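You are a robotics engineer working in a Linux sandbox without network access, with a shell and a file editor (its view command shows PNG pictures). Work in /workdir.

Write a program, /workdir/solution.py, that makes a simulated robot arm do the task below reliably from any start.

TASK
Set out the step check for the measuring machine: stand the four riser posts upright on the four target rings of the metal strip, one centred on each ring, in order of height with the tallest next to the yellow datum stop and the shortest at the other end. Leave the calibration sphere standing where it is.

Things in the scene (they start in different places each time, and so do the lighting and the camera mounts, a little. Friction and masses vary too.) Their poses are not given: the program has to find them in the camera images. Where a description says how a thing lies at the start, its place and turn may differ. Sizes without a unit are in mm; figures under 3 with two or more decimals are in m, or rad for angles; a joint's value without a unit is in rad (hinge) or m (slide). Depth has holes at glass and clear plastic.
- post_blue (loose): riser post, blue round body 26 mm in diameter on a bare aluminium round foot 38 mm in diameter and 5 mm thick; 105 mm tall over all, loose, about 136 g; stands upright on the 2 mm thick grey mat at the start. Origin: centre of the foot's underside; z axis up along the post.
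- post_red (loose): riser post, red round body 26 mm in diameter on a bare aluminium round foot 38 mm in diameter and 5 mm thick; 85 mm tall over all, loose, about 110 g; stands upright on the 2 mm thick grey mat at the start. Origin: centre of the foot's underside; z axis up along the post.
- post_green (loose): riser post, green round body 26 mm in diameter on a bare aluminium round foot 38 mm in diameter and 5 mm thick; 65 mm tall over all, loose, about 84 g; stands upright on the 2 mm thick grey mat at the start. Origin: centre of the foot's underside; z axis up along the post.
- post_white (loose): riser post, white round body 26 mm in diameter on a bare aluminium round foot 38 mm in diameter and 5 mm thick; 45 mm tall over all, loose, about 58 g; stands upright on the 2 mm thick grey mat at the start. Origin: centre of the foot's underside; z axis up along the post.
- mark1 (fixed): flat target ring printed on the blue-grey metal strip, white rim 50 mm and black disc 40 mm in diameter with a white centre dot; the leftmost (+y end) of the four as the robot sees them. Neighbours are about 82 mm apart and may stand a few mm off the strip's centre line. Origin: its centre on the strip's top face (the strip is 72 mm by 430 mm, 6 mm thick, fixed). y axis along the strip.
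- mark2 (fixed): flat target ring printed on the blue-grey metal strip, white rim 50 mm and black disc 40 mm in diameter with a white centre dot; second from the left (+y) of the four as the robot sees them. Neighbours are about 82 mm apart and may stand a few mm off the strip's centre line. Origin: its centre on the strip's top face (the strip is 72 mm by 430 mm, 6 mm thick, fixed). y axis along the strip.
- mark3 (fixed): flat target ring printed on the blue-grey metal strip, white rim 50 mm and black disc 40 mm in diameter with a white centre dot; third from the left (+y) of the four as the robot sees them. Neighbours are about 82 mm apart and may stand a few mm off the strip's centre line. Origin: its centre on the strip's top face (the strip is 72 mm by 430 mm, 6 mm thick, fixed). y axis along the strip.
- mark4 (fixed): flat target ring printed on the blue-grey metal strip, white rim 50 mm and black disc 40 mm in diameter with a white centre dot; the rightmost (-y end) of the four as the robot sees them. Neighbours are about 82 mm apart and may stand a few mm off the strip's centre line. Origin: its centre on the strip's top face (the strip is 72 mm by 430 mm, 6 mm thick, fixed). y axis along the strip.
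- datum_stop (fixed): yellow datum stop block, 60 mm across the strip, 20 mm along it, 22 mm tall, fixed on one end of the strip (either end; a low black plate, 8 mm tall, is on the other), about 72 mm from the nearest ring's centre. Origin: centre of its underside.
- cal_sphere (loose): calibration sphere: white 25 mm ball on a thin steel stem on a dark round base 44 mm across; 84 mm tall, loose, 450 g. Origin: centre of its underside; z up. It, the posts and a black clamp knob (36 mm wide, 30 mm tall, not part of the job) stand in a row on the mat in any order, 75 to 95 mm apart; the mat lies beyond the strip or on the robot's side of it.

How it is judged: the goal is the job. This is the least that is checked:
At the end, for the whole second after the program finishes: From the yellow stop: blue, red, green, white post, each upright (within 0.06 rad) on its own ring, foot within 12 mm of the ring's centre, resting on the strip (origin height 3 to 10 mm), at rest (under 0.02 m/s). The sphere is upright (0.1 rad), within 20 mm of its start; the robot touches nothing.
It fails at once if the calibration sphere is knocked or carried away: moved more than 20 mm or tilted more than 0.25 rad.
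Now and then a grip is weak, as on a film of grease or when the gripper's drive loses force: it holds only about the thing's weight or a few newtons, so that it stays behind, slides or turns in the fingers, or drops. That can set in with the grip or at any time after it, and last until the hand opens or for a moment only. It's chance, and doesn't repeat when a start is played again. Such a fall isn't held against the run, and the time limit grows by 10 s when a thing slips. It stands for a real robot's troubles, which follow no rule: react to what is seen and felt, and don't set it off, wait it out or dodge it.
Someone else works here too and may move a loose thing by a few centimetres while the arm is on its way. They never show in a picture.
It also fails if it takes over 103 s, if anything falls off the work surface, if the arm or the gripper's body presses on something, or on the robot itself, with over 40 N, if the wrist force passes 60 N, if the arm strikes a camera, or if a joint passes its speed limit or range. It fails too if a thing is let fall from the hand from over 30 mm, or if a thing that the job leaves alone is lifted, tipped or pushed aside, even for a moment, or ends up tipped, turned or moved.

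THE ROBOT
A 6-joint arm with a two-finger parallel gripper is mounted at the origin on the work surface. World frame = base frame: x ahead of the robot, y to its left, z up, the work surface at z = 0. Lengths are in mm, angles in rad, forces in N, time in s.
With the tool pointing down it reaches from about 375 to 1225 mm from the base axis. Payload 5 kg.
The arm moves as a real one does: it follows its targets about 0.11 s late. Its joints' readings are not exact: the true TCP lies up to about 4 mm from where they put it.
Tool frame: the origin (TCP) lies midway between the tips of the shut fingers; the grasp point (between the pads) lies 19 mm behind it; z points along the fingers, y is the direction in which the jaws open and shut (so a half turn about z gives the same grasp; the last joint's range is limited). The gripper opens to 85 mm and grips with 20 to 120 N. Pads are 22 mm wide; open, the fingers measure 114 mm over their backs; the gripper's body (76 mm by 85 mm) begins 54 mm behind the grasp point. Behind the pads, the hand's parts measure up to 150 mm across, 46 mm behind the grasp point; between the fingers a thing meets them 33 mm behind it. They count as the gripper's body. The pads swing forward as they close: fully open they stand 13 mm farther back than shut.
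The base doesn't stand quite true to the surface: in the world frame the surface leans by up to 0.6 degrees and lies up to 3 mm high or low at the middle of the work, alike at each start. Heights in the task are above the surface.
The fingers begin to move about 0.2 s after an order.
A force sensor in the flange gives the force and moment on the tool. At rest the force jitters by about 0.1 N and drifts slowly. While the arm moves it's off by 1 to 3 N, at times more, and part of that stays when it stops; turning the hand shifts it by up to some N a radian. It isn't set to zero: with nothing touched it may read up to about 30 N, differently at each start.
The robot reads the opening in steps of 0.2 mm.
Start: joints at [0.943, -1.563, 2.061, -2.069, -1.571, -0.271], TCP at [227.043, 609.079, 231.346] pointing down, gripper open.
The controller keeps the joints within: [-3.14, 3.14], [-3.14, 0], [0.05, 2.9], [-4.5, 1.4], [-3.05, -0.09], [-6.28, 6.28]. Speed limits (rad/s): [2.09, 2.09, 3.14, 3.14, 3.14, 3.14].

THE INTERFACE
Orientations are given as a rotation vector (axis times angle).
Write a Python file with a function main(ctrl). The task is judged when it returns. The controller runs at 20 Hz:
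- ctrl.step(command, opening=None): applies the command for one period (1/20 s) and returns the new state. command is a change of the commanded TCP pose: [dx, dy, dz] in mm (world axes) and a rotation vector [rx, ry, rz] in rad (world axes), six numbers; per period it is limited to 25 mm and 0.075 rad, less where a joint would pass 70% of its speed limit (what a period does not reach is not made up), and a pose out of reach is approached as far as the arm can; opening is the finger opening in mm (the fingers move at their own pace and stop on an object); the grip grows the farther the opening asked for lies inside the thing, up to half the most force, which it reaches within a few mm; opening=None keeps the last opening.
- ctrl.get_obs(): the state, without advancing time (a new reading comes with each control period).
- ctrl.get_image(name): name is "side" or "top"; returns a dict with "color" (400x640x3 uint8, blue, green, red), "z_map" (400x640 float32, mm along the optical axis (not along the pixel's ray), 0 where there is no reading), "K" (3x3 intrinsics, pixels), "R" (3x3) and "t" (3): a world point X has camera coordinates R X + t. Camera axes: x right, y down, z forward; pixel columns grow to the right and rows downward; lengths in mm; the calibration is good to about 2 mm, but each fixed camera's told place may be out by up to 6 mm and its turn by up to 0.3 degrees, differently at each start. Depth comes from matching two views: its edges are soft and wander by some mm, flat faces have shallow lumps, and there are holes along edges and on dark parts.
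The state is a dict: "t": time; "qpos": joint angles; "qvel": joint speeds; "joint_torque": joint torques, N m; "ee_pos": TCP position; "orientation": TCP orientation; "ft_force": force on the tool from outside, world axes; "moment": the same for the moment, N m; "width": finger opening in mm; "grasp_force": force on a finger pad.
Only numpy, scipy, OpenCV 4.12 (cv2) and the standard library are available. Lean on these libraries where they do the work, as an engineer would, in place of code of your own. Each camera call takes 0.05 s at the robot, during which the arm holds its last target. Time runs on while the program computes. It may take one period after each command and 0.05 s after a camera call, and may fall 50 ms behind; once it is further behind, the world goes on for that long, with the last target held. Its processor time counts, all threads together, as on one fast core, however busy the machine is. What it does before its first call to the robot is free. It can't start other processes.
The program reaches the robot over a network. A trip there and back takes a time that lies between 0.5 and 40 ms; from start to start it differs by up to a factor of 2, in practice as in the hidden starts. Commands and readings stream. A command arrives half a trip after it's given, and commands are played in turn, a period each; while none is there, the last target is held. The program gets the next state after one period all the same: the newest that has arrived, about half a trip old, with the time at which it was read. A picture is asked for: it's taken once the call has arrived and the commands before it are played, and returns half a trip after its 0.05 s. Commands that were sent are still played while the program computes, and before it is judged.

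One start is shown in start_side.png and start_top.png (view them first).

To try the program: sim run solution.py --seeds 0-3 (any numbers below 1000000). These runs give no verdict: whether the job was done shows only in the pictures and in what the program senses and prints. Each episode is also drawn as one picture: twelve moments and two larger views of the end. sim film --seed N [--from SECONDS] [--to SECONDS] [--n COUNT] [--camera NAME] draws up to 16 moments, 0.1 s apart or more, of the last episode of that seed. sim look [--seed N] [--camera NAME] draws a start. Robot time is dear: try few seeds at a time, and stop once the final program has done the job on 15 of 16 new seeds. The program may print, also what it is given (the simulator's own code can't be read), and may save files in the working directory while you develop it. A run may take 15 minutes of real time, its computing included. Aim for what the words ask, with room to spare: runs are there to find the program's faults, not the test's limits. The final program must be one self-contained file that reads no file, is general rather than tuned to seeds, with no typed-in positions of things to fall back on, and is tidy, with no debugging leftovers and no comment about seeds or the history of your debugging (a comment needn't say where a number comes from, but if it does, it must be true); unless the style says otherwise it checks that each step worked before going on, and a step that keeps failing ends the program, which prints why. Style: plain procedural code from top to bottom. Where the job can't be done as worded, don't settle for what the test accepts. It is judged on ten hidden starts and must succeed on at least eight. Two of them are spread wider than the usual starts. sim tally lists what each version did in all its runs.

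View /workdir/start_side.png

View /workdir/start_top.png

```bash
cd /workdir; ls -la; sim --help; nproc; python3 -V
```

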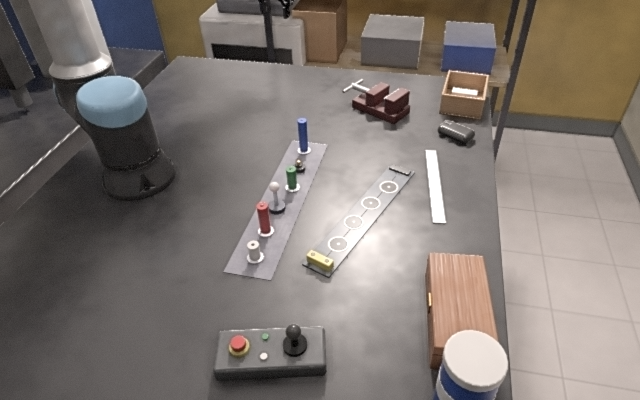

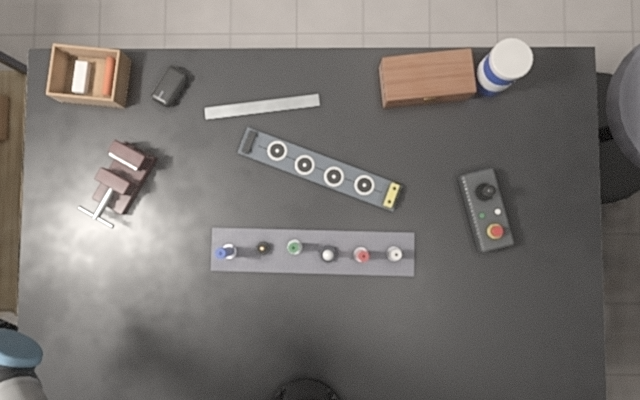

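```text
total 656
drwxr-xr-x  3 agent agent   4096 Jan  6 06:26 .
drwxr-xr-x 23 root  root    4096 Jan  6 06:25 ..
drwxr-xr-x  2 agent agent   4096 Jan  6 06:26 pics
-rw-r--r--  1 agent agent 325204 Jan  1  1970 start_side.png
-rw-r--r--  1 agent agent 331106 Jan  1  1970 start_top.png
usage: sim [-h] {run,look,film,tally} ...

positional arguments:
  {run,look,film,tally}

options:
  -h, --help            show this help message and exit
4
Python 3.13.15
```

```bash
cd /workdir; sim run --help; sim look --help; sim film --help; mkdir -p data; cat > cap.py <<'E'
import numpy as np, pickle, time, os
def main(ctrl):
    o=ctrl.get_obs(); print(o)
    d={'obs':o}
    for n in ('top','side'):
        d[n]=[ctrl.get_image(n) for _ in range(3)]
        im=d[n][0]; print(n,im['K'],im['R'],im['t'],-im['R'].T@im['t'])
    k=len(os.listdir('data'))
    pickle.dump(d,open('data/s_%d_%d.pkl'%(k,int(abs(d['top'][0]['t'][0])*1000)),'wb'))
E
sim run cap.py --seeds 0-7; ls data pics
```

```text
usage: sim run [-h] [--seeds SEEDS] [--film] program

positional arguments:
  program

options:
  -h, --help     show this help message and exit
  --seeds SEEDS
  --film
usage: sim look [-h] [--seed SEED] [--camera CAMERA]

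options:
  -h, --help       show this help message and exit
  --seed SEED
  --camera CAMERA
usage: sim film [-h] [--seed SEED] [--from START] [--to STOP] [--n N]
                [--camera CAMERA]

options:
  -h, --help       show this help message and exit
  --seed SEED
  --from START
  --to STOP
  --n N
  --camera CAMERA
seed 0: ran (1.61 s)
  peaks (forces smoothed over 0.04 s; joint_speed as a share of its limit): {'wrist_N': 0.03, 'joint_speed': 0.0}
  printed:
    {'t': 0.0, 'qpos': array([ 0.94299795, -1.56330091,  2.06120348, -2.06879931, -1.57079958,
           -0.27100524]), 'qvel': array([ 2.05976781e-03, -1.13549714e-03, -3.12292140e-03, -1.96767671e-03,
           -1.85391789e-03,  4.75245269e-05]), 'joint_torque': array([ 2.62349851e-01, -4.23095255e+01, -4.13185653e+01, -4.12666893e+00,
            8.18117554e-03,  9.15859630e-03]), 'ee_pos': array([227.04285373, 609.07675168, 231.34447043]), 'orientation': array([-2.58036021e+00, -1.79197011e+00, -1.50594004e-04]), 'ft_force': array([  6.55478923,  12.33183172, -20.63881891]), 'moment': array([ 0.30338874, -0.38725876, -0.13442819]), 'grasp_force': 0.0, 'width': 85.47}
    top [[458.38318063   0.         316.72767067]
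     [  0.         458.38318063 203.00228228]
     [  0.           0.           1.        ]] [[-0.0073647  -0.99997049  0.00218781]
     [-0.99743168  0.00719009 -0.0712625 ]
     [ 0.07124467 -0.00270702 -0.9974552 ]] [ -36.13562253  541.30617337 1144.48891278] [ 458.11106894  -36.92843917 1180.23030249]
    side [[474.58143638   0.         331.56881492]
     [  0.         474.58143638 196.46556599]
     [  0.           0.           1.        ]] [[ 0.96765492  0.25199092  0.01202235]
     [ 0.17031285 -0.61736622 -0.76801854]
     [-0.18611151  0.74522448 -0.64031476]] [-513.38442019  -82.44403108 1292.46100359] [ 751.36210215 -884.70352292  770.4353931 ]
seed 1: ran (1.61 s)
  peaks (forces smoothed over 0.04 s; joint_speed as a share of its limit): {'wrist_N': 0.03, 'joint_speed': 0.0}
  printed:
    {'t': 0.0, 'qpos': array([ 0.94300037, -1.5632987 ,  2.06120011, -2.06880172, -1.5707989 ,
           -0.27099885]), 'qvel': array([-0.00053376,  0.00069276, -0.00256977, -0.00056286,  0.00536307,
            0.00331997]), 'joint_torque': array([ 2.67271292e-01, -4.23392854e+01, -4.13073329e+01, -4.12329858e+00,
            3.32597458e-02,  2.12147818e-02]), 'ee_pos': array([227.04281049, 609.07960791, 231.34546803]), 'orientation': array([-2.58036228e+00, -1.79196394e+00, -1.55524235e-04]), 'ft_force': array([  1.76279407, -11.94628676,  -5.32712473]), 'moment': array([-0.12702535,  0.04798069, -0.14078734]), 'grasp_force': 0.0, 'width': 85.47}
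    top [[458.38318063   0.         316.72767067]
     [  0.         458.38318063 203.00228228]
     [  0.           0.           1.        ]] [[-2.01357671e-02 -9.99794651e-01 -2.28185238e-03]
     [-9.96497477e-01  2.02545335e-02 -8.11328103e-02]
     [ 8.11623676e-02  6.40188768e-04 -9.96700687e-01]] [ -14.73777281  536.95823132 1161.51021656] [ 440.50984707  -26.35417069 1201.20933214]
    side [[474.58143638   0.         331.56881492]
     [  0.         474.58143638 196.46556599]
     [  0.           0.           1.        ]] [[ 0.97319296  0.22933271 -0.01737724]
     [ 0.13623312 -0.63569133 -0.759827  ]
     [-0.18529974  0.73709093 -0.64989304]] [-517.49144963  -59.23075697 1290.74802937] [ 750.86350316 -870.37343602  784.85045698]
seed 2: ran (1.61 s)
  peaks (forces smoothed over 0.04 s; joint_speed as a share of its limit): {'wrist_N': 0.03, 'joint_speed': 0.0}
  printed:
    {'t': 0.0, 'qpos': array([ 0.94300363, -1.56329861,  2.06120167, -2.06879954, -1.57080153,
           -0.27099691]), 'qvel': array([-0.00100146, -0.00164884,  0.00301786,  0.00094641,  0.0035458 ,
           -0.00271021]), 'joint_torque': array([ 2.62431380e-01, -4.23592904e+01, -4.13194522e+01, -4.12712135e+00,
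            1.02404626e-02, -1.62671322e-02]), 'ee_pos': array([227.04056227, 609.07868206, 231.34418737]), 'orientation': array([-2.58036418e+00, -1.79196777e+00, -1.51222480e-04]), 'ft_force': array([ -0.49246701,  -4.39607182, -17.76223846]), 'moment': array([ 0.15433761,  0.24200938, -0.06334245]), 'grasp_force': 0.0, 'width': 85.47}
    top [[458.38318063   0.         316.72767067]
     [  0.         458.38318063 203.00228228]
     [  0.           0.           1.        ]] [[ 0.01448004 -0.99956098  0.02584918]
     [-0.99695039 -0.01641517 -0.07629193]
     [ 0.07668276 -0.02466564 -0.9967504 ]] [ -47.12686697  542.43412558 1167.76227772] [ 451.9150811    -9.3984272  1206.56905666]
    side [[474.58143638   0.         331.56881492]
     [  0.         474.58143638 196.46556599]
     [  0.           0.           1.        ]] [[ 0.96917973  0.24581171  0.01634779]
     [ 0.17695354 -0.6484465  -0.74040839]
     [-0.17140038  0.7204816  -0.67195846]] [-524.21928273  -96.82558559 1294.29181109] [ 747.03844682 -866.44041158  806.58968182]
seed 3: ran (1.62 s)
  peaks (forces smoothed over 0.04 s; joint_speed as a share of its limit): {'wrist_N': 0.03, 'joint_speed': 0.0}
  printed:
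    {'t': 0.0, 'qpos': array([ 0.94300128, -1.56329905,  2.06119925, -2.06879981, -1.57079565,
           -0.27100012]), 'qvel': array([-0.0016191 ,  0.00190551,  0.00104333,  0.00169297,  0.00053238,
           -0.00182947]), 'joint_torque': array([ 2.43436619e-01, -4.23929007e+01, -4.13245651e+01, -4.10166006e+00,
            2.09498780e-02, -3.17388427e-03]), 'ee_pos': array([227.0414418 , 609.08029854, 231.34599451]), 'orientation': array([-2.58035799e+00, -1.79196513e+00, -1.52808648e-04]), 'ft_force': array([5.8784561 , 0.11359919, 0.81702562]), 'moment': array([ 0.00262457, -0.07813703, -0.03699086]), 'grasp_force': 0.0, 'width': 85.47}
    top [[458.38318063   0.         316.72767067]
     [  0.         458.38318063 203.00228228]
     [  0.           0.           1.        ]] [[ 0.02345887 -0.99968484 -0.00893924]
     [-0.99864725 -0.0230176  -0.04662472]
     [ 0.04640427  0.01002091 -0.99887248]] [ -26.30083614  520.00981615 1184.8655284 ] [ 464.94053994  -26.19660255 1207.53976978]
    side [[474.58143638   0.         331.56881492]
     [  0.         474.58143638 196.46556599]
     [  0.           0.           1.        ]] [[ 0.96811862  0.25024129  0.01120822]
     [ 0.1707483  -0.62651958 -0.76047238]
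     [-0.18327942  0.73814125 -0.64927355]] [-500.82527131  -77.78787621 1270.00171574] [ 730.90560301 -860.84912283  771.03634886]
seed 4: ran (1.62 s)
  peaks (forces smoothed over 0.04 s; joint_speed as a share of its limit): {'wrist_N': 0.03, 'joint_speed': 0.0}
  printed:
    {'t': 0.0, 'qpos': array([ 0.94300094, -1.56329859,  2.06120098, -2.06879787, -1.5707984 ,
           -0.27100029]), 'qvel': array([-0.00022558,  0.00091974, -0.00043388, -0.00208086, -0.00045774,
            0.00093966]), 'joint_torque': array([ 2.58473496e-01, -4.23768991e+01, -4.13246667e+01, -4.11812147e+00,
           -1.00557488e-02, -1.23384096e-02]), 'ee_pos': array([227.04140474, 609.07852763, 231.34440023]), 'orientation': array([-2.58036139e+00, -1.79196716e+00, -1.48115052e-04]), 'ft_force': array([-14.78578913,  -1.36149474,  -4.40071965]), 'moment': array([ 0.00847444,  0.46147197, -0.16199724]), 'grasp_force': 0.0, 'width': 85.47}
    top [[458.38318063   0.         316.72767067]
     [  0.         458.38318063 203.00228228]
     [  0.           0.           1.        ]] [[ 0.0121204  -0.99981453 -0.0149665 ]
     [-0.99632329 -0.01080586 -0.08498898]
     [ 0.08481149  0.01594157 -0.99626948]] [ -26.77254941  541.8788096  1163.29065703] [ 441.55055524  -39.4567964  1204.60401578]
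    side [[474.58143638   0.         331.56881492]
     [  0.         474.58143638 196.46556599]
     [  0.           0.           1.        ]] [[ 0.95666249  0.29113602  0.00605736]
     [ 0.19177892 -0.61425271 -0.76545049]
     [-0.21912946  0.73343945 -0.64346629]] [-476.75908007  -86.33475745 1340.6502159 ] [ 766.43067197 -897.5153676   799.46613571]
seed 5: ran (1.62 s)
  peaks (forces smoothed over 0.04 s; joint_speed as a share of its limit): {'wrist_N': 0.03, 'joint_speed': 0.0}
  printed:
    {'t': 0.0, 'qpos': array([ 0.94300146, -1.56330116,  2.06120036, -2.0688035 , -1.57079794,
           -0.27100332]), 'qvel': array([ 1.20342900e-03,  3.98978225e-03, -1.19556383e-03, -3.75418412e-03,
            2.42917656e-03, -1.14438271e-05]), 'joint_torque': array([ 2.60718335e-01, -4.24184938e+01, -4.13473981e+01, -4.10766126e+00,
           -1.61469067e-02,  1.06465020e-02]), 'ee_pos': array([227.04206933, 609.08022657, 231.34707252]), 'orientation': array([-2.58035546e+00, -1.79196985e+00, -1.60956470e-04]), 'ft_force': array([  2.71107514, -14.46436671,  -2.86830799]), 'moment': array([-0.86288756, -0.28187012,  0.59966446]), 'grasp_force': 0.0, 'width': 85.47}
    top [[458.38318063   0.         316.72767067]
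     [  0.         458.38318063 203.00228228]
     [  0.           0.           1.        ]] [[-0.01628714 -0.99971178  0.0176377 ]
     [-0.99767307  0.01508084 -0.06649077]
     [ 0.06620562 -0.01867961 -0.99763114]] [ -28.1999095   528.95204037 1159.39388697] [ 450.50351743  -14.51180189 1192.3152559 ]
    side [[474.58143638   0.         331.56881492]
     [  0.         474.58143638 196.46556599]
     [  0.           0.           1.        ]] [[ 0.97400457  0.22609553 -0.01399688]
     [ 0.13470539 -0.62776346 -0.76665996]
     [-0.18212512  0.74484485 -0.64190077]] [-506.19038724  -41.49317825 1291.65620636] [ 733.86414139 -873.68398927  790.21886607]
seed 6: ran (1.61 s)
  peaks (forces smoothed over 0.04 s; joint_speed as a share of its limit): {'wrist_N': 0.03, 'joint_speed': 0.0}
  printed:
    {'t': 0.0, 'qpos': array([ 0.94299774, -1.56330155,  2.06120027, -2.06880085, -1.57080234,
           -0.27099732]), 'qvel': array([-1.84316699e-03,  3.26516556e-03,  9.09185273e-04, -2.37698384e-03,
            7.17594711e-05,  1.21945553e-03]), 'joint_torque': array([ 2.51416411e-01, -4.23792944e+01, -4.13209538e+01, -4.09685362e+00,
            3.19601879e-02,  1.02288658e-02]), 'ee_pos': array([227.04493747, 609.07803289, 231.34705747]), 'orientation': array([-2.58036817e+00, -1.79196008e+00, -1.60022897e-04]), 'ft_force': array([-6.32717054, 16.49516022,  1.81418042]), 'moment': array([0.43264922, 0.14864277, 0.1165203 ]), 'grasp_force': 0.0, 'width': 85.47}
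    top [[458.38318063   0.         316.72767067]
     [  0.         458.38318063 203.00228228]
     [  0.           0.           1.        ]] [[ 0.01272232 -0.99991583  0.00254638]
     [-0.99840411 -0.01284313 -0.05499346]
     [ 0.05502154 -0.00184267 -0.99848347]] [ -49.62546204  542.08528566 1166.68108761] [ 477.65894321  -40.50940434 1194.84928997]
    side [[474.58143638   0.         331.56881492]
     [  0.         474.58143638 196.46556599]
     [  0.           0.           1.        ]] [[ 0.9589801   0.28198042  0.02905518]
     [ 0.20107484 -0.60439805 -0.77089033]
     [-0.19981509  0.74511076 -0.63630487]] [-494.0896759   -81.32645588 1307.60482576] [ 751.45404758 -884.14035988  783.69740272]
seed 7: ran (1.62 s)
  peaks (forces smoothed over 0.04 s; joint_speed as a share of its limit): {'wrist_N': 0.03, 'joint_speed': 0.0}
  printed:
    {'t': 0.0, 'qpos': array([ 0.94299862, -1.56329851,  2.06119975, -2.06880443, -1.57079838,
           -0.27100254]), 'qvel': array([-1.31123577e-03,  1.73303320e-04,  8.31050100e-04, -6.90090758e-05,
            4.38312886e-03, -2.12038656e-03]), 'joint_torque': array([ 2.57884201e-01, -4.23537070e+01, -4.13393486e+01, -4.07521018e+00,
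           -7.14916913e-03, -3.14806755e-02]), 'ee_pos': array([227.04433859, 609.08010676, 231.34590102]), 'orientation': array([-2.58035935e+00, -1.79196562e+00, -1.59530318e-04]), 'ft_force': array([  3.48337445, -11.56893976,   1.2493489 ]), 'moment': array([-0.24466466, -0.07592297,  0.00623531]), 'grasp_force': 0.0, 'width': 85.47}
    top [[458.38318063   0.         316.72767067]
     [  0.         458.38318063 203.00228228]
     [  0.           0.           1.        ]] [[ 0.02992113 -0.99945226 -0.01413861]
     [-0.99605221 -0.02863069 -0.08402543]
     [ 0.08357461  0.01659693 -0.9963633 ]] [ -32.09257204  534.21534841 1144.94188202] [ 437.37855619  -35.7825597  1185.21200292]
    side [[474.58143638   0.         331.56881492]
     [  0.         474.58143638 196.46556599]
     [  0.           0.           1.        ]] [[ 0.97397399  0.22593424 -0.01812124]
     [ 0.13323223 -0.6353551  -0.76063991]
     [-0.18336802  0.73842916 -0.64892107]] [-498.57942211  -60.93780864 1303.9710776 ] [ 732.82886927 -888.96124701  790.78769438]
8 run
data:
s_0_36135.pkl
s_1_14737.pkl
s_2_26300.pkl
s_3_47126.pkl
s_4_49625.pkl
s_5_28199.pkl
s_6_32092.pkl
s_7_26772.pkl

pics:
```

```bash
cd /workdir; cat > v.py <<'E'
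import pickle,glob,cv2,numpy as np
fs=sorted(glob.glob('data/s_*.pkl'))
D=[pickle.load(open(f,'rb')) for f in fs]
for n in('top','side'):
    cv2.imwrite(f'm_{n}.png',np.vstack([np.hstack([D[i*2+j][n][0]['color'] for j in range(2)]) for i in range(4)]))
d=D[0]
rows=[]
for n,(x0,y0) in (('top',(190,110)),('side',(200,100))):
    im=d[n][0]; z=im['z_map']; v,u=np.mgrid[:400,:640]
    P=(np.stack([u,v,np.ones_like(u)],-1)@np.linalg.inv(im['K']).T*z[...,None]-im['t'])@im['R']
    h=cv2.applyColorMap(np.clip((P[...,2]+10)*2,0,255).astype('u1'),cv2.COLORMAP_TURBO); h[z==0]=0
    rows.append(np.hstack([cv2.resize(a[y0:y0+190,x0:x0+240],None,fx=4,fy=4,interpolation=cv2.INTER_NEAREST) for a in (im['color'],h)]))
    print(np.std((d[n][0]['z_map']-d[n][1]['z_map'])[150:250,250:400][(d[n][0]['z_map']*d[n][1]['z_map'])[150:250,250:400]>0]))
cv2.imwrite('z.png',np.vstack(rows))
E
python3 v.py
```

View /workdir/m_top.png

View /workdir/m_side.png

View /workdir/z.png

```text
3.4858506
4.090213
```

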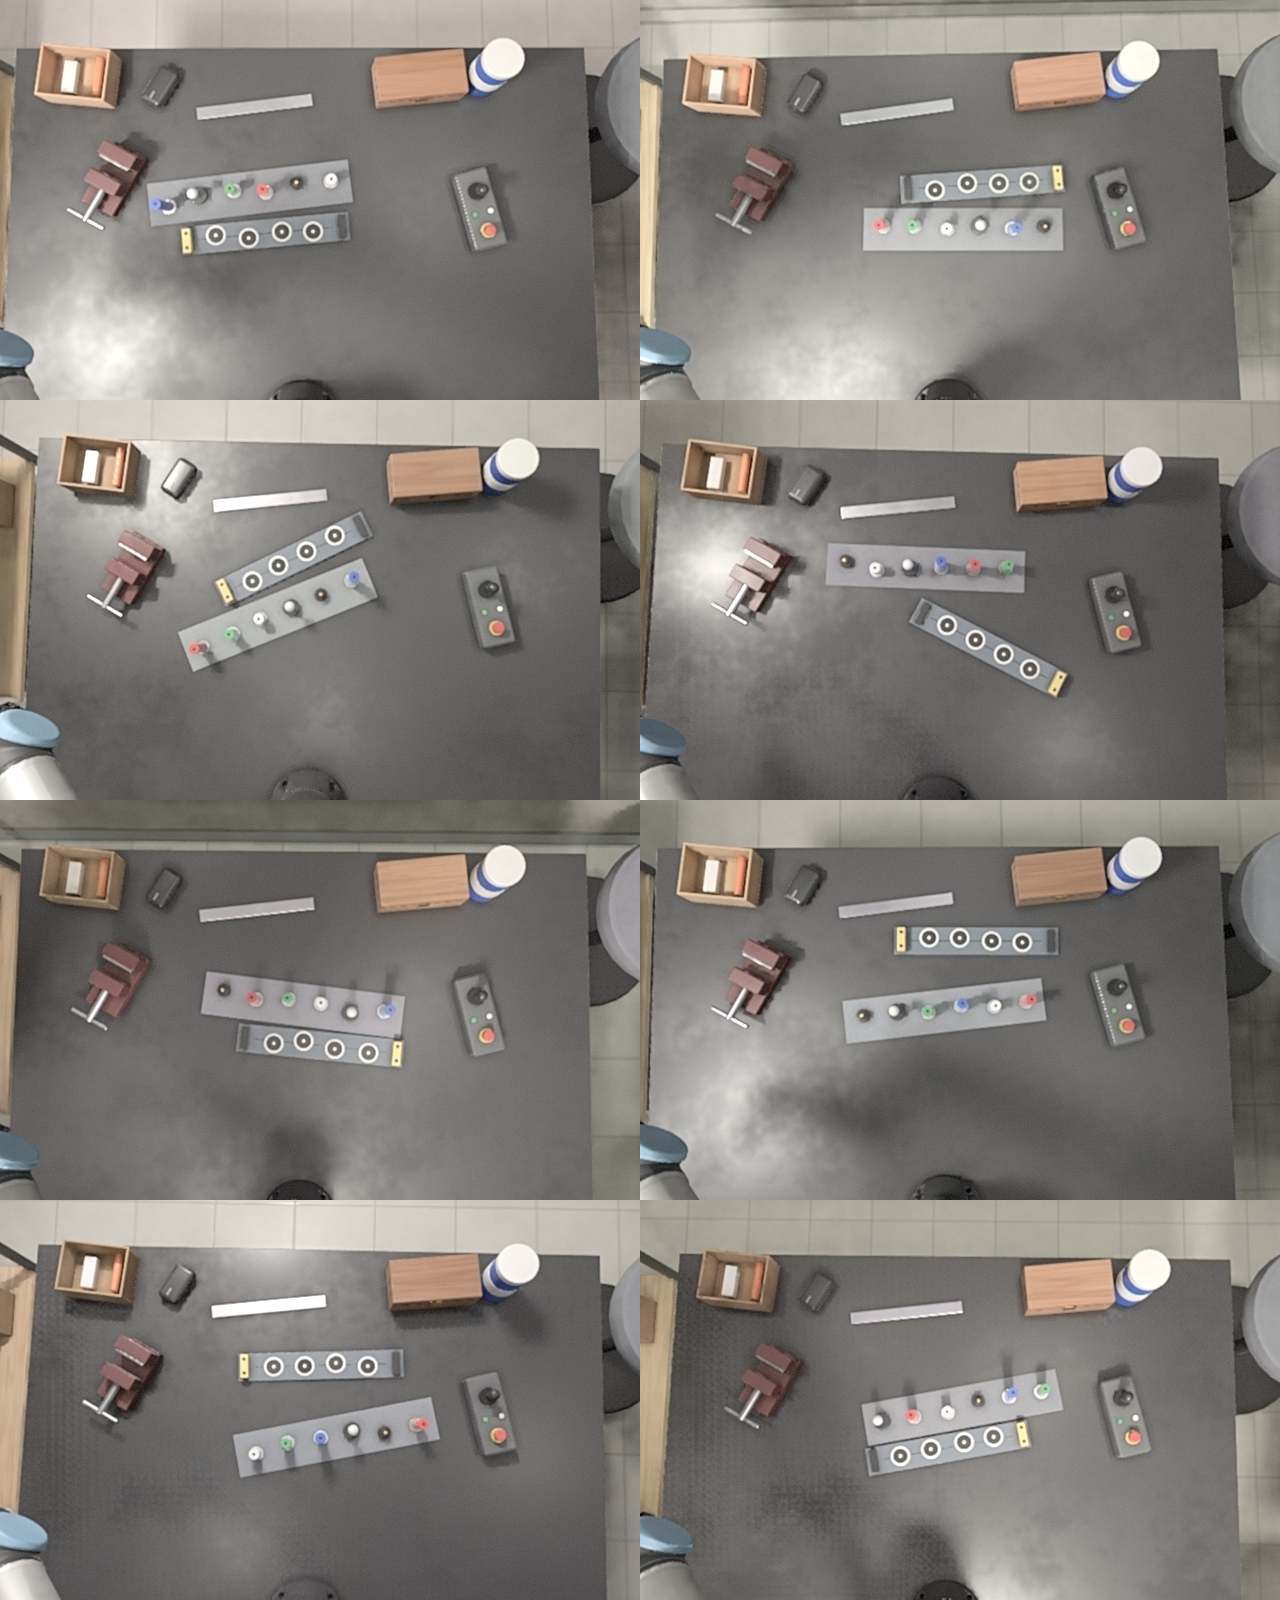

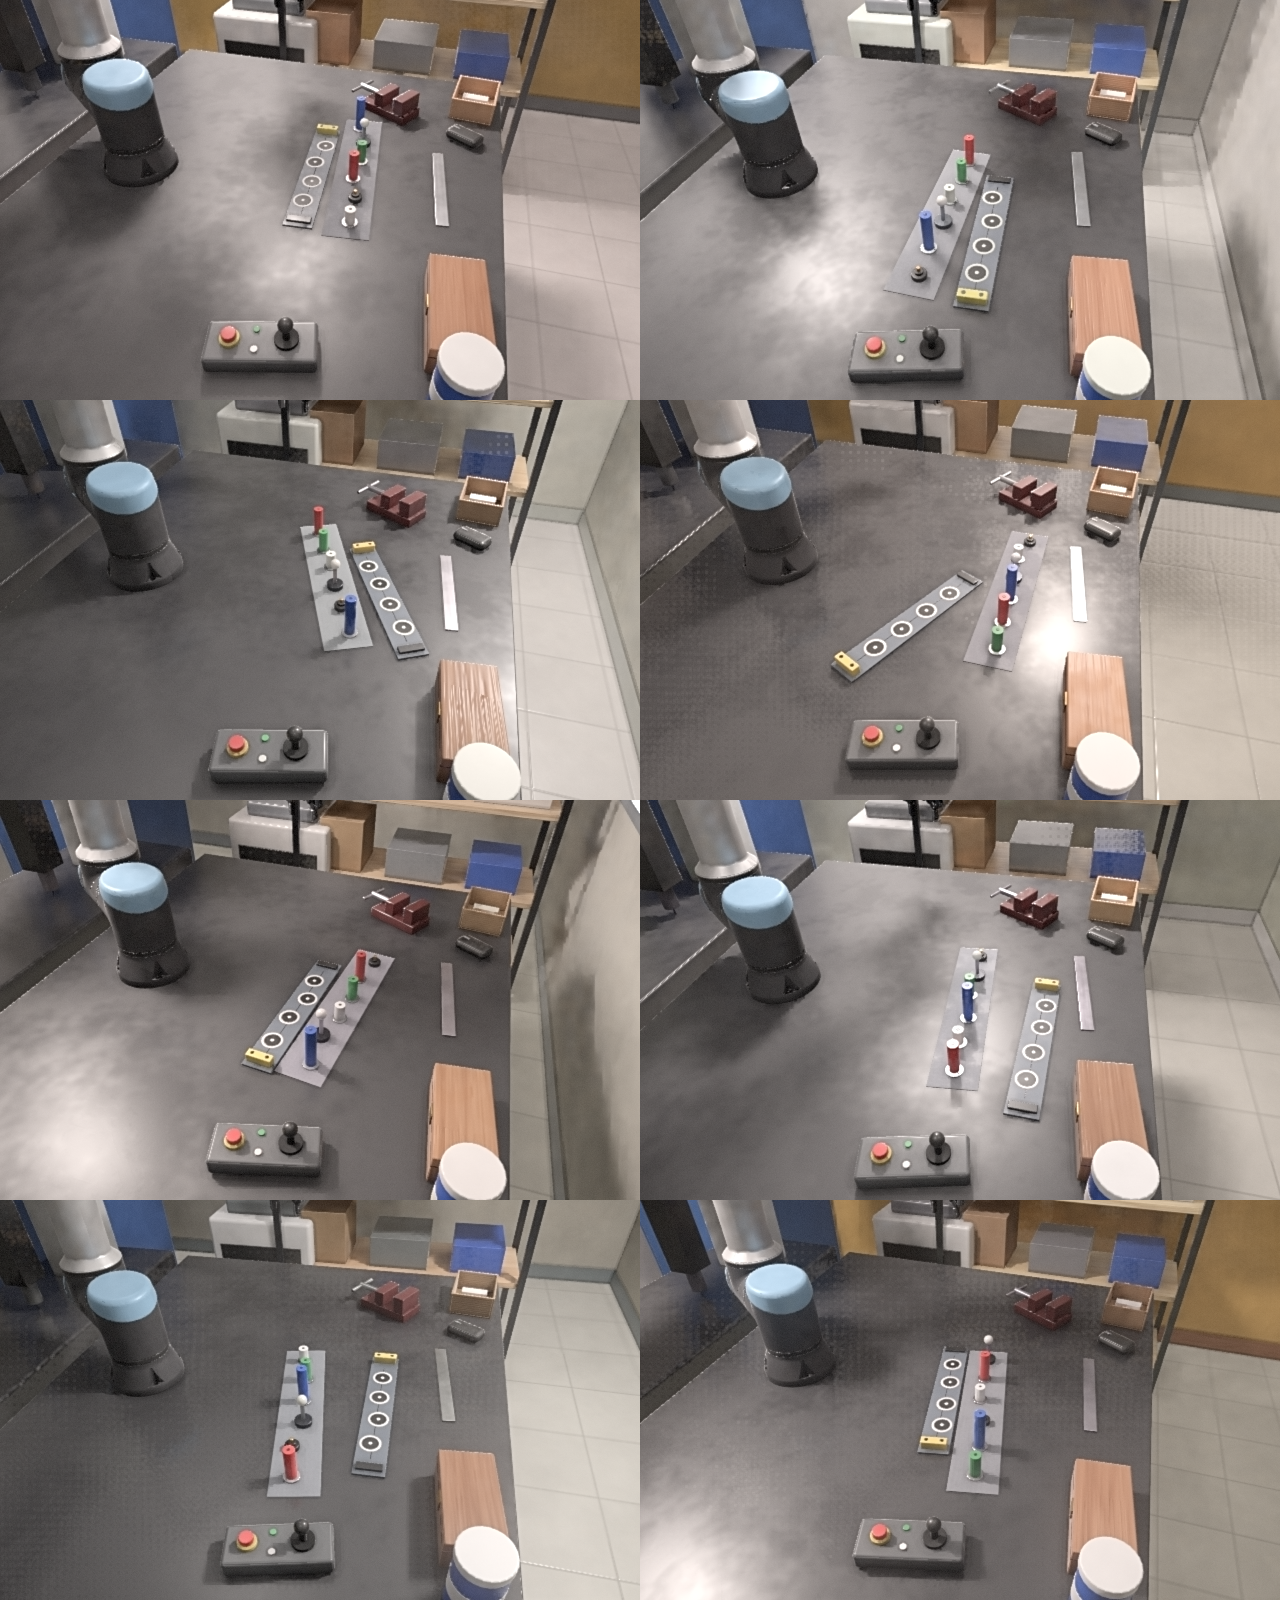

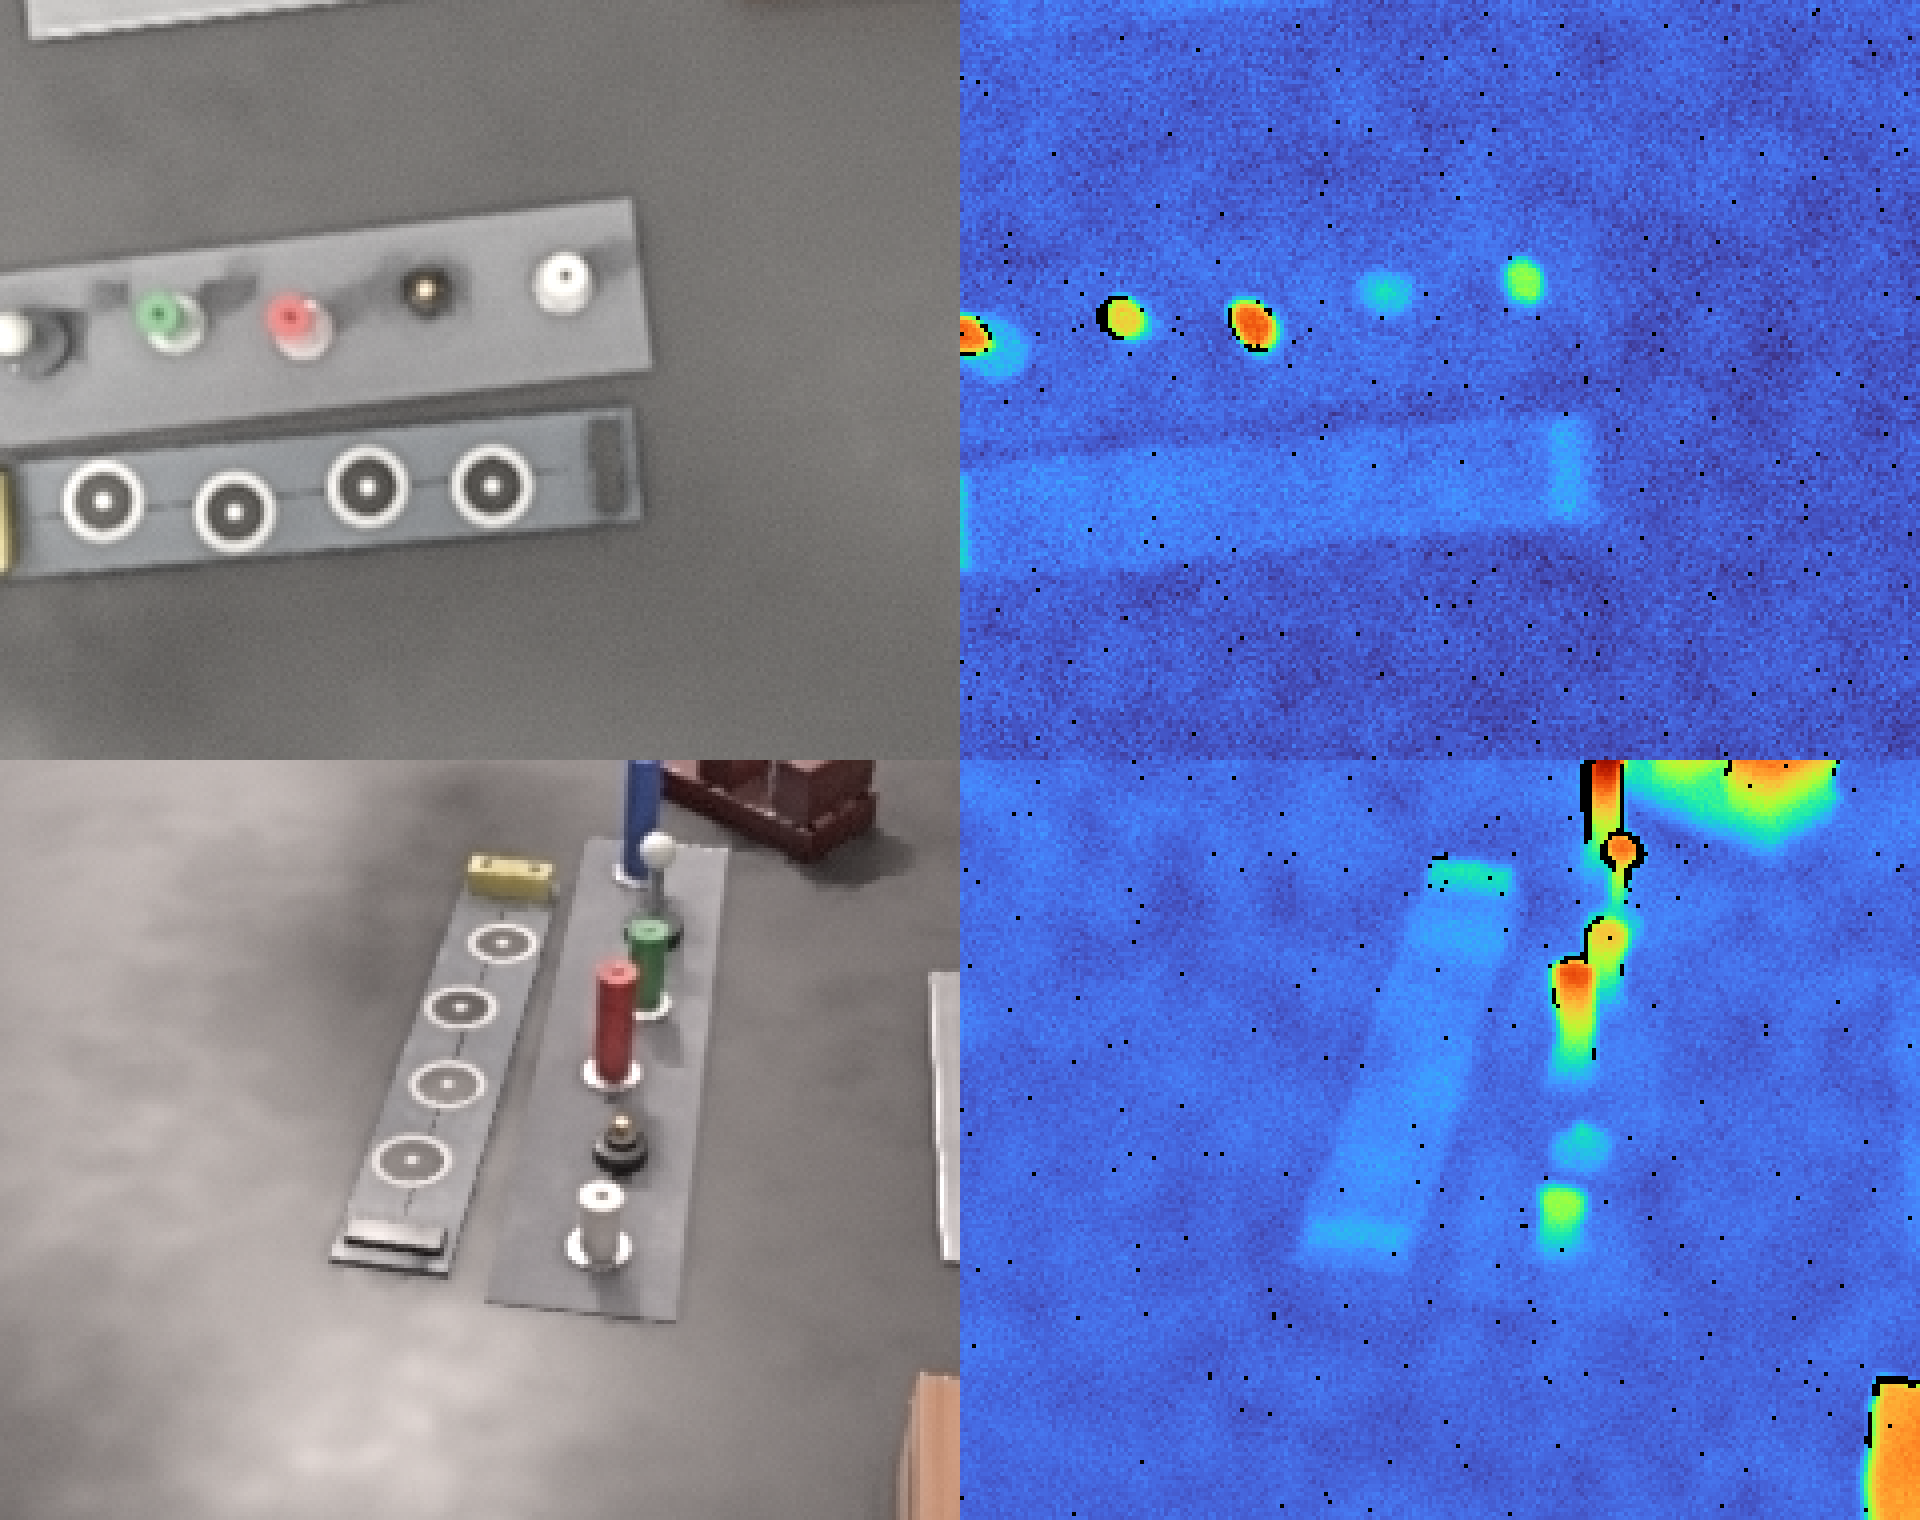

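```bash
cd /workdir; cat > cap2.py <<'E'
import numpy as np, pickle, os
from scipy.spatial.transform import Rotation as Rot
def main(ctrl):
    o=ctrl.get_obs(); p=o['ee_pos'].copy(); R=Rot.from_rotvec(o['orientation'])
    out=[]
    def shot():
        out.append({'obs':ctrl.get_obs(),'top':ctrl.get_image('top'),'side':ctrl.get_image('side')})
    shot()
    def go(q,yaw,op,T,tilt=0):
        nonlocal p,R
        R1=Rot.from_euler('y',tilt)*Rot.from_euler('z',yaw)*Rot.from_euler('x',np.pi)
        rv=(R1*R.inv()).as_rotvec(); d=np.array(q)-p
        s=np.linspace(0,1,int(T*20)+1); s=s*s*(3-2*s)
        for ds in np.diff(s): o=ctrl.step(np.r_[d*ds,rv*ds],op)
        p=np.array(q,float);R=R1
        for i in range(14):
            o=ctrl.step(np.zeros(6),op)
            if i%3==0: print(np.round(o['ee_pos']-p,2),np.round(o['ft_force'],2),o['width'],np.round(o['qpos'],2))
        shot()
    go([550,100,160],np.pi/2,85,2.5)
    go([550,100,160],np.pi/2,60,.2)
    go([550,100,160],np.pi/2,26,.2)
    go([550,100,160],0,26,2)
    go([600,-200,160],np.pi/2,0,2)
    pickle.dump(out,open('data/hand%d.pkl'%abs(out[0]['top']['t'][0]),'wb'))
E
sim run cap2.py --seeds 0; cat > v2.py <<'E'
import pickle,glob,cv2,numpy as np
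D=pickle.load(open(glob.glob('data/hand*')[0],'rb'))
cols=[]
for d in D[1:]:
    im=d['side']; z=im['z_map']; v,u=np.mgrid[:400,:640]
    c=im['K']@(im['R']@d['obs']['ee_pos']+im['t']); c=(c[:2]/c[2]).astype(int)
    h=cv2.applyColorMap(np.clip((z-z[c[1]-40,c[0]]+100)*1.3,0,255).astype('u1'),cv2.COLORMAP_TURBO); h[z==0]=0
    col=im['color'].copy(); col[c[1],c[0]]=(0,0,255)
    cols.append(np.vstack([cv2.resize(cv2.getRectSubPix(a,(91,151),(float(c[0]),float(c[1]-55))),None,fx=4,fy=4,interpolation=cv2.INTER_NEAREST) for a in (col,h)]))
cv2.imwrite('z.png',np.hstack(cols))
cv2.imwrite('z2.png',np.vstack([np.hstack([D[i][n]['color'] for n in('top','side')]) for i in (1,5)]))
E
python3 v2.py
```

View /workdir/z.png

View /workdir/z2.png

```text
seed 0: ran (12.32 s)
  peaks (forces smoothed over 0.04 s; joint_speed as a share of its limit): {'wrist_N': 0.81, 'joint_speed': 0.48}
  printed:
    [-0.92  1.47  0.2 ] [  5.03  12.12 -21.04] 85.02600000000001 [-0.13 -1.65  2.29 -2.21 -1.57 -1.7 ]
    [-0.04  0.05 -0.01] [  4.27  12.66 -21.13] 85.02600000000001 [-0.14 -1.65  2.29 -2.21 -1.57 -1.71]
    [ 0. -0. -0.] [  4.03  12.72 -21.02] 85.02600000000001 [-0.14 -1.65  2.29 -2.21 -1.57 -1.71]
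    [0. 0. 0.] [  4.16  12.82 -21.  ] 85.02600000000001 [-0.14 -1.65  2.29 -2.21 -1.57 -1.71]
    [0. 0. 0.] [  4.22  12.63 -20.96] 85.02600000000001 [-0.14 -1.65  2.29 -2.21 -1.57 -1.71]
    [0.01 0.   0.01] [  4.19  12.6  -21.08] 79.476 [-0.14 -1.65  2.29 -2.21 -1.57 -1.71]
    [-0.01  0.   -0.  ] [  4.01  12.62 -21.35] 60.384 [-0.14 -1.65  2.29 -2.21 -1.57 -1.71]
    [0. 0. 0.] [  4.23  12.56 -20.94] 59.94 [-0.14 -1.65  2.29 -2.21 -1.57 -1.71]
    [ 0.  0. -0.] [  4.1   12.8  -20.96] 59.94 [-0.14 -1.65  2.29 -2.21 -1.57 -1.71]
    [0. 0. 0.] [  4.27  12.61 -21.05] 59.94 [-0.14 -1.65  2.29 -2.21 -1.57 -1.71]
    [0. 0. 0.] [  4.16  12.67 -21.  ] 54.168 [-0.14 -1.65  2.29 -2.21 -1.57 -1.71]
    [0. 0. 0.] [  4.02  12.59 -21.07] 31.746000000000002 [-0.14 -1.65  2.29 -2.21 -1.57 -1.71]
    [0. 0. 0.] [  4.06  12.73 -21.01] 25.974 [-0.14 -1.65  2.29 -2.21 -1.57 -1.71]
    [-0.  0.  0.] [  4.02  12.57 -20.8 ] 25.974 [-0.14 -1.65  2.29 -2.21 -1.57 -1.71]
    [-0.  0. -0.] [  4.1   12.63 -20.97] 25.974 [-0.14 -1.65  2.29 -2.21 -1.57 -1.71]
    [0. 0. 0.] [ 10.95   8.   -21.14] 25.974 [-0.14 -1.65  2.29 -2.21 -1.57 -0.14]
    [0. 0. 0.] [ 11.2    8.49 -20.85] 25.974 [-0.14 -1.65  2.29 -2.21 -1.57 -0.14]
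    [-0.  0.  0.] [ 11.36   8.47 -20.95] 25.974 [-0.14 -1.65  2.29 -2.21 -1.57 -0.14]
    [-0.  0.  0.] [ 11.26   8.75 -21.01] 25.974 [-0.14 -1.65  2.29 -2.21 -1.57 -0.14]
    [-0.  0. -0.] [ 11.28   8.52 -20.94] 25.974 [-0.14 -1.65  2.29 -2.21 -1.57 -0.14]
    [-0.2   1.31 -0.  ] [  4.09  11.9  -21.16] 0.0 [-0.6  -1.52  2.16 -2.22 -1.57 -2.16]
    [-0.01  0.04 -0.01] [  4.15  12.86 -20.41] 0.0 [-0.6  -1.52  2.16 -2.22 -1.57 -2.17]
    [-0. -0. -0.] [  4.15  12.9  -20.71] 0.0 [-0.6  -1.52  2.16 -2.22 -1.57 -2.17]
    [ 0.  0. -0.] [  4.29  13.04 -20.58] 0.0 [-0.6  -1.52  2.16 -2.22 -1.57 -2.17]
    [0. 0. 0.] [  4.36  13.06 -20.66] 0.0 [-0.6  -1.52  2.16 -2.22 -1.57 -2.17]
seed 0 drawn, picture: /workdir/pics/film_9_0.png
1 run
```

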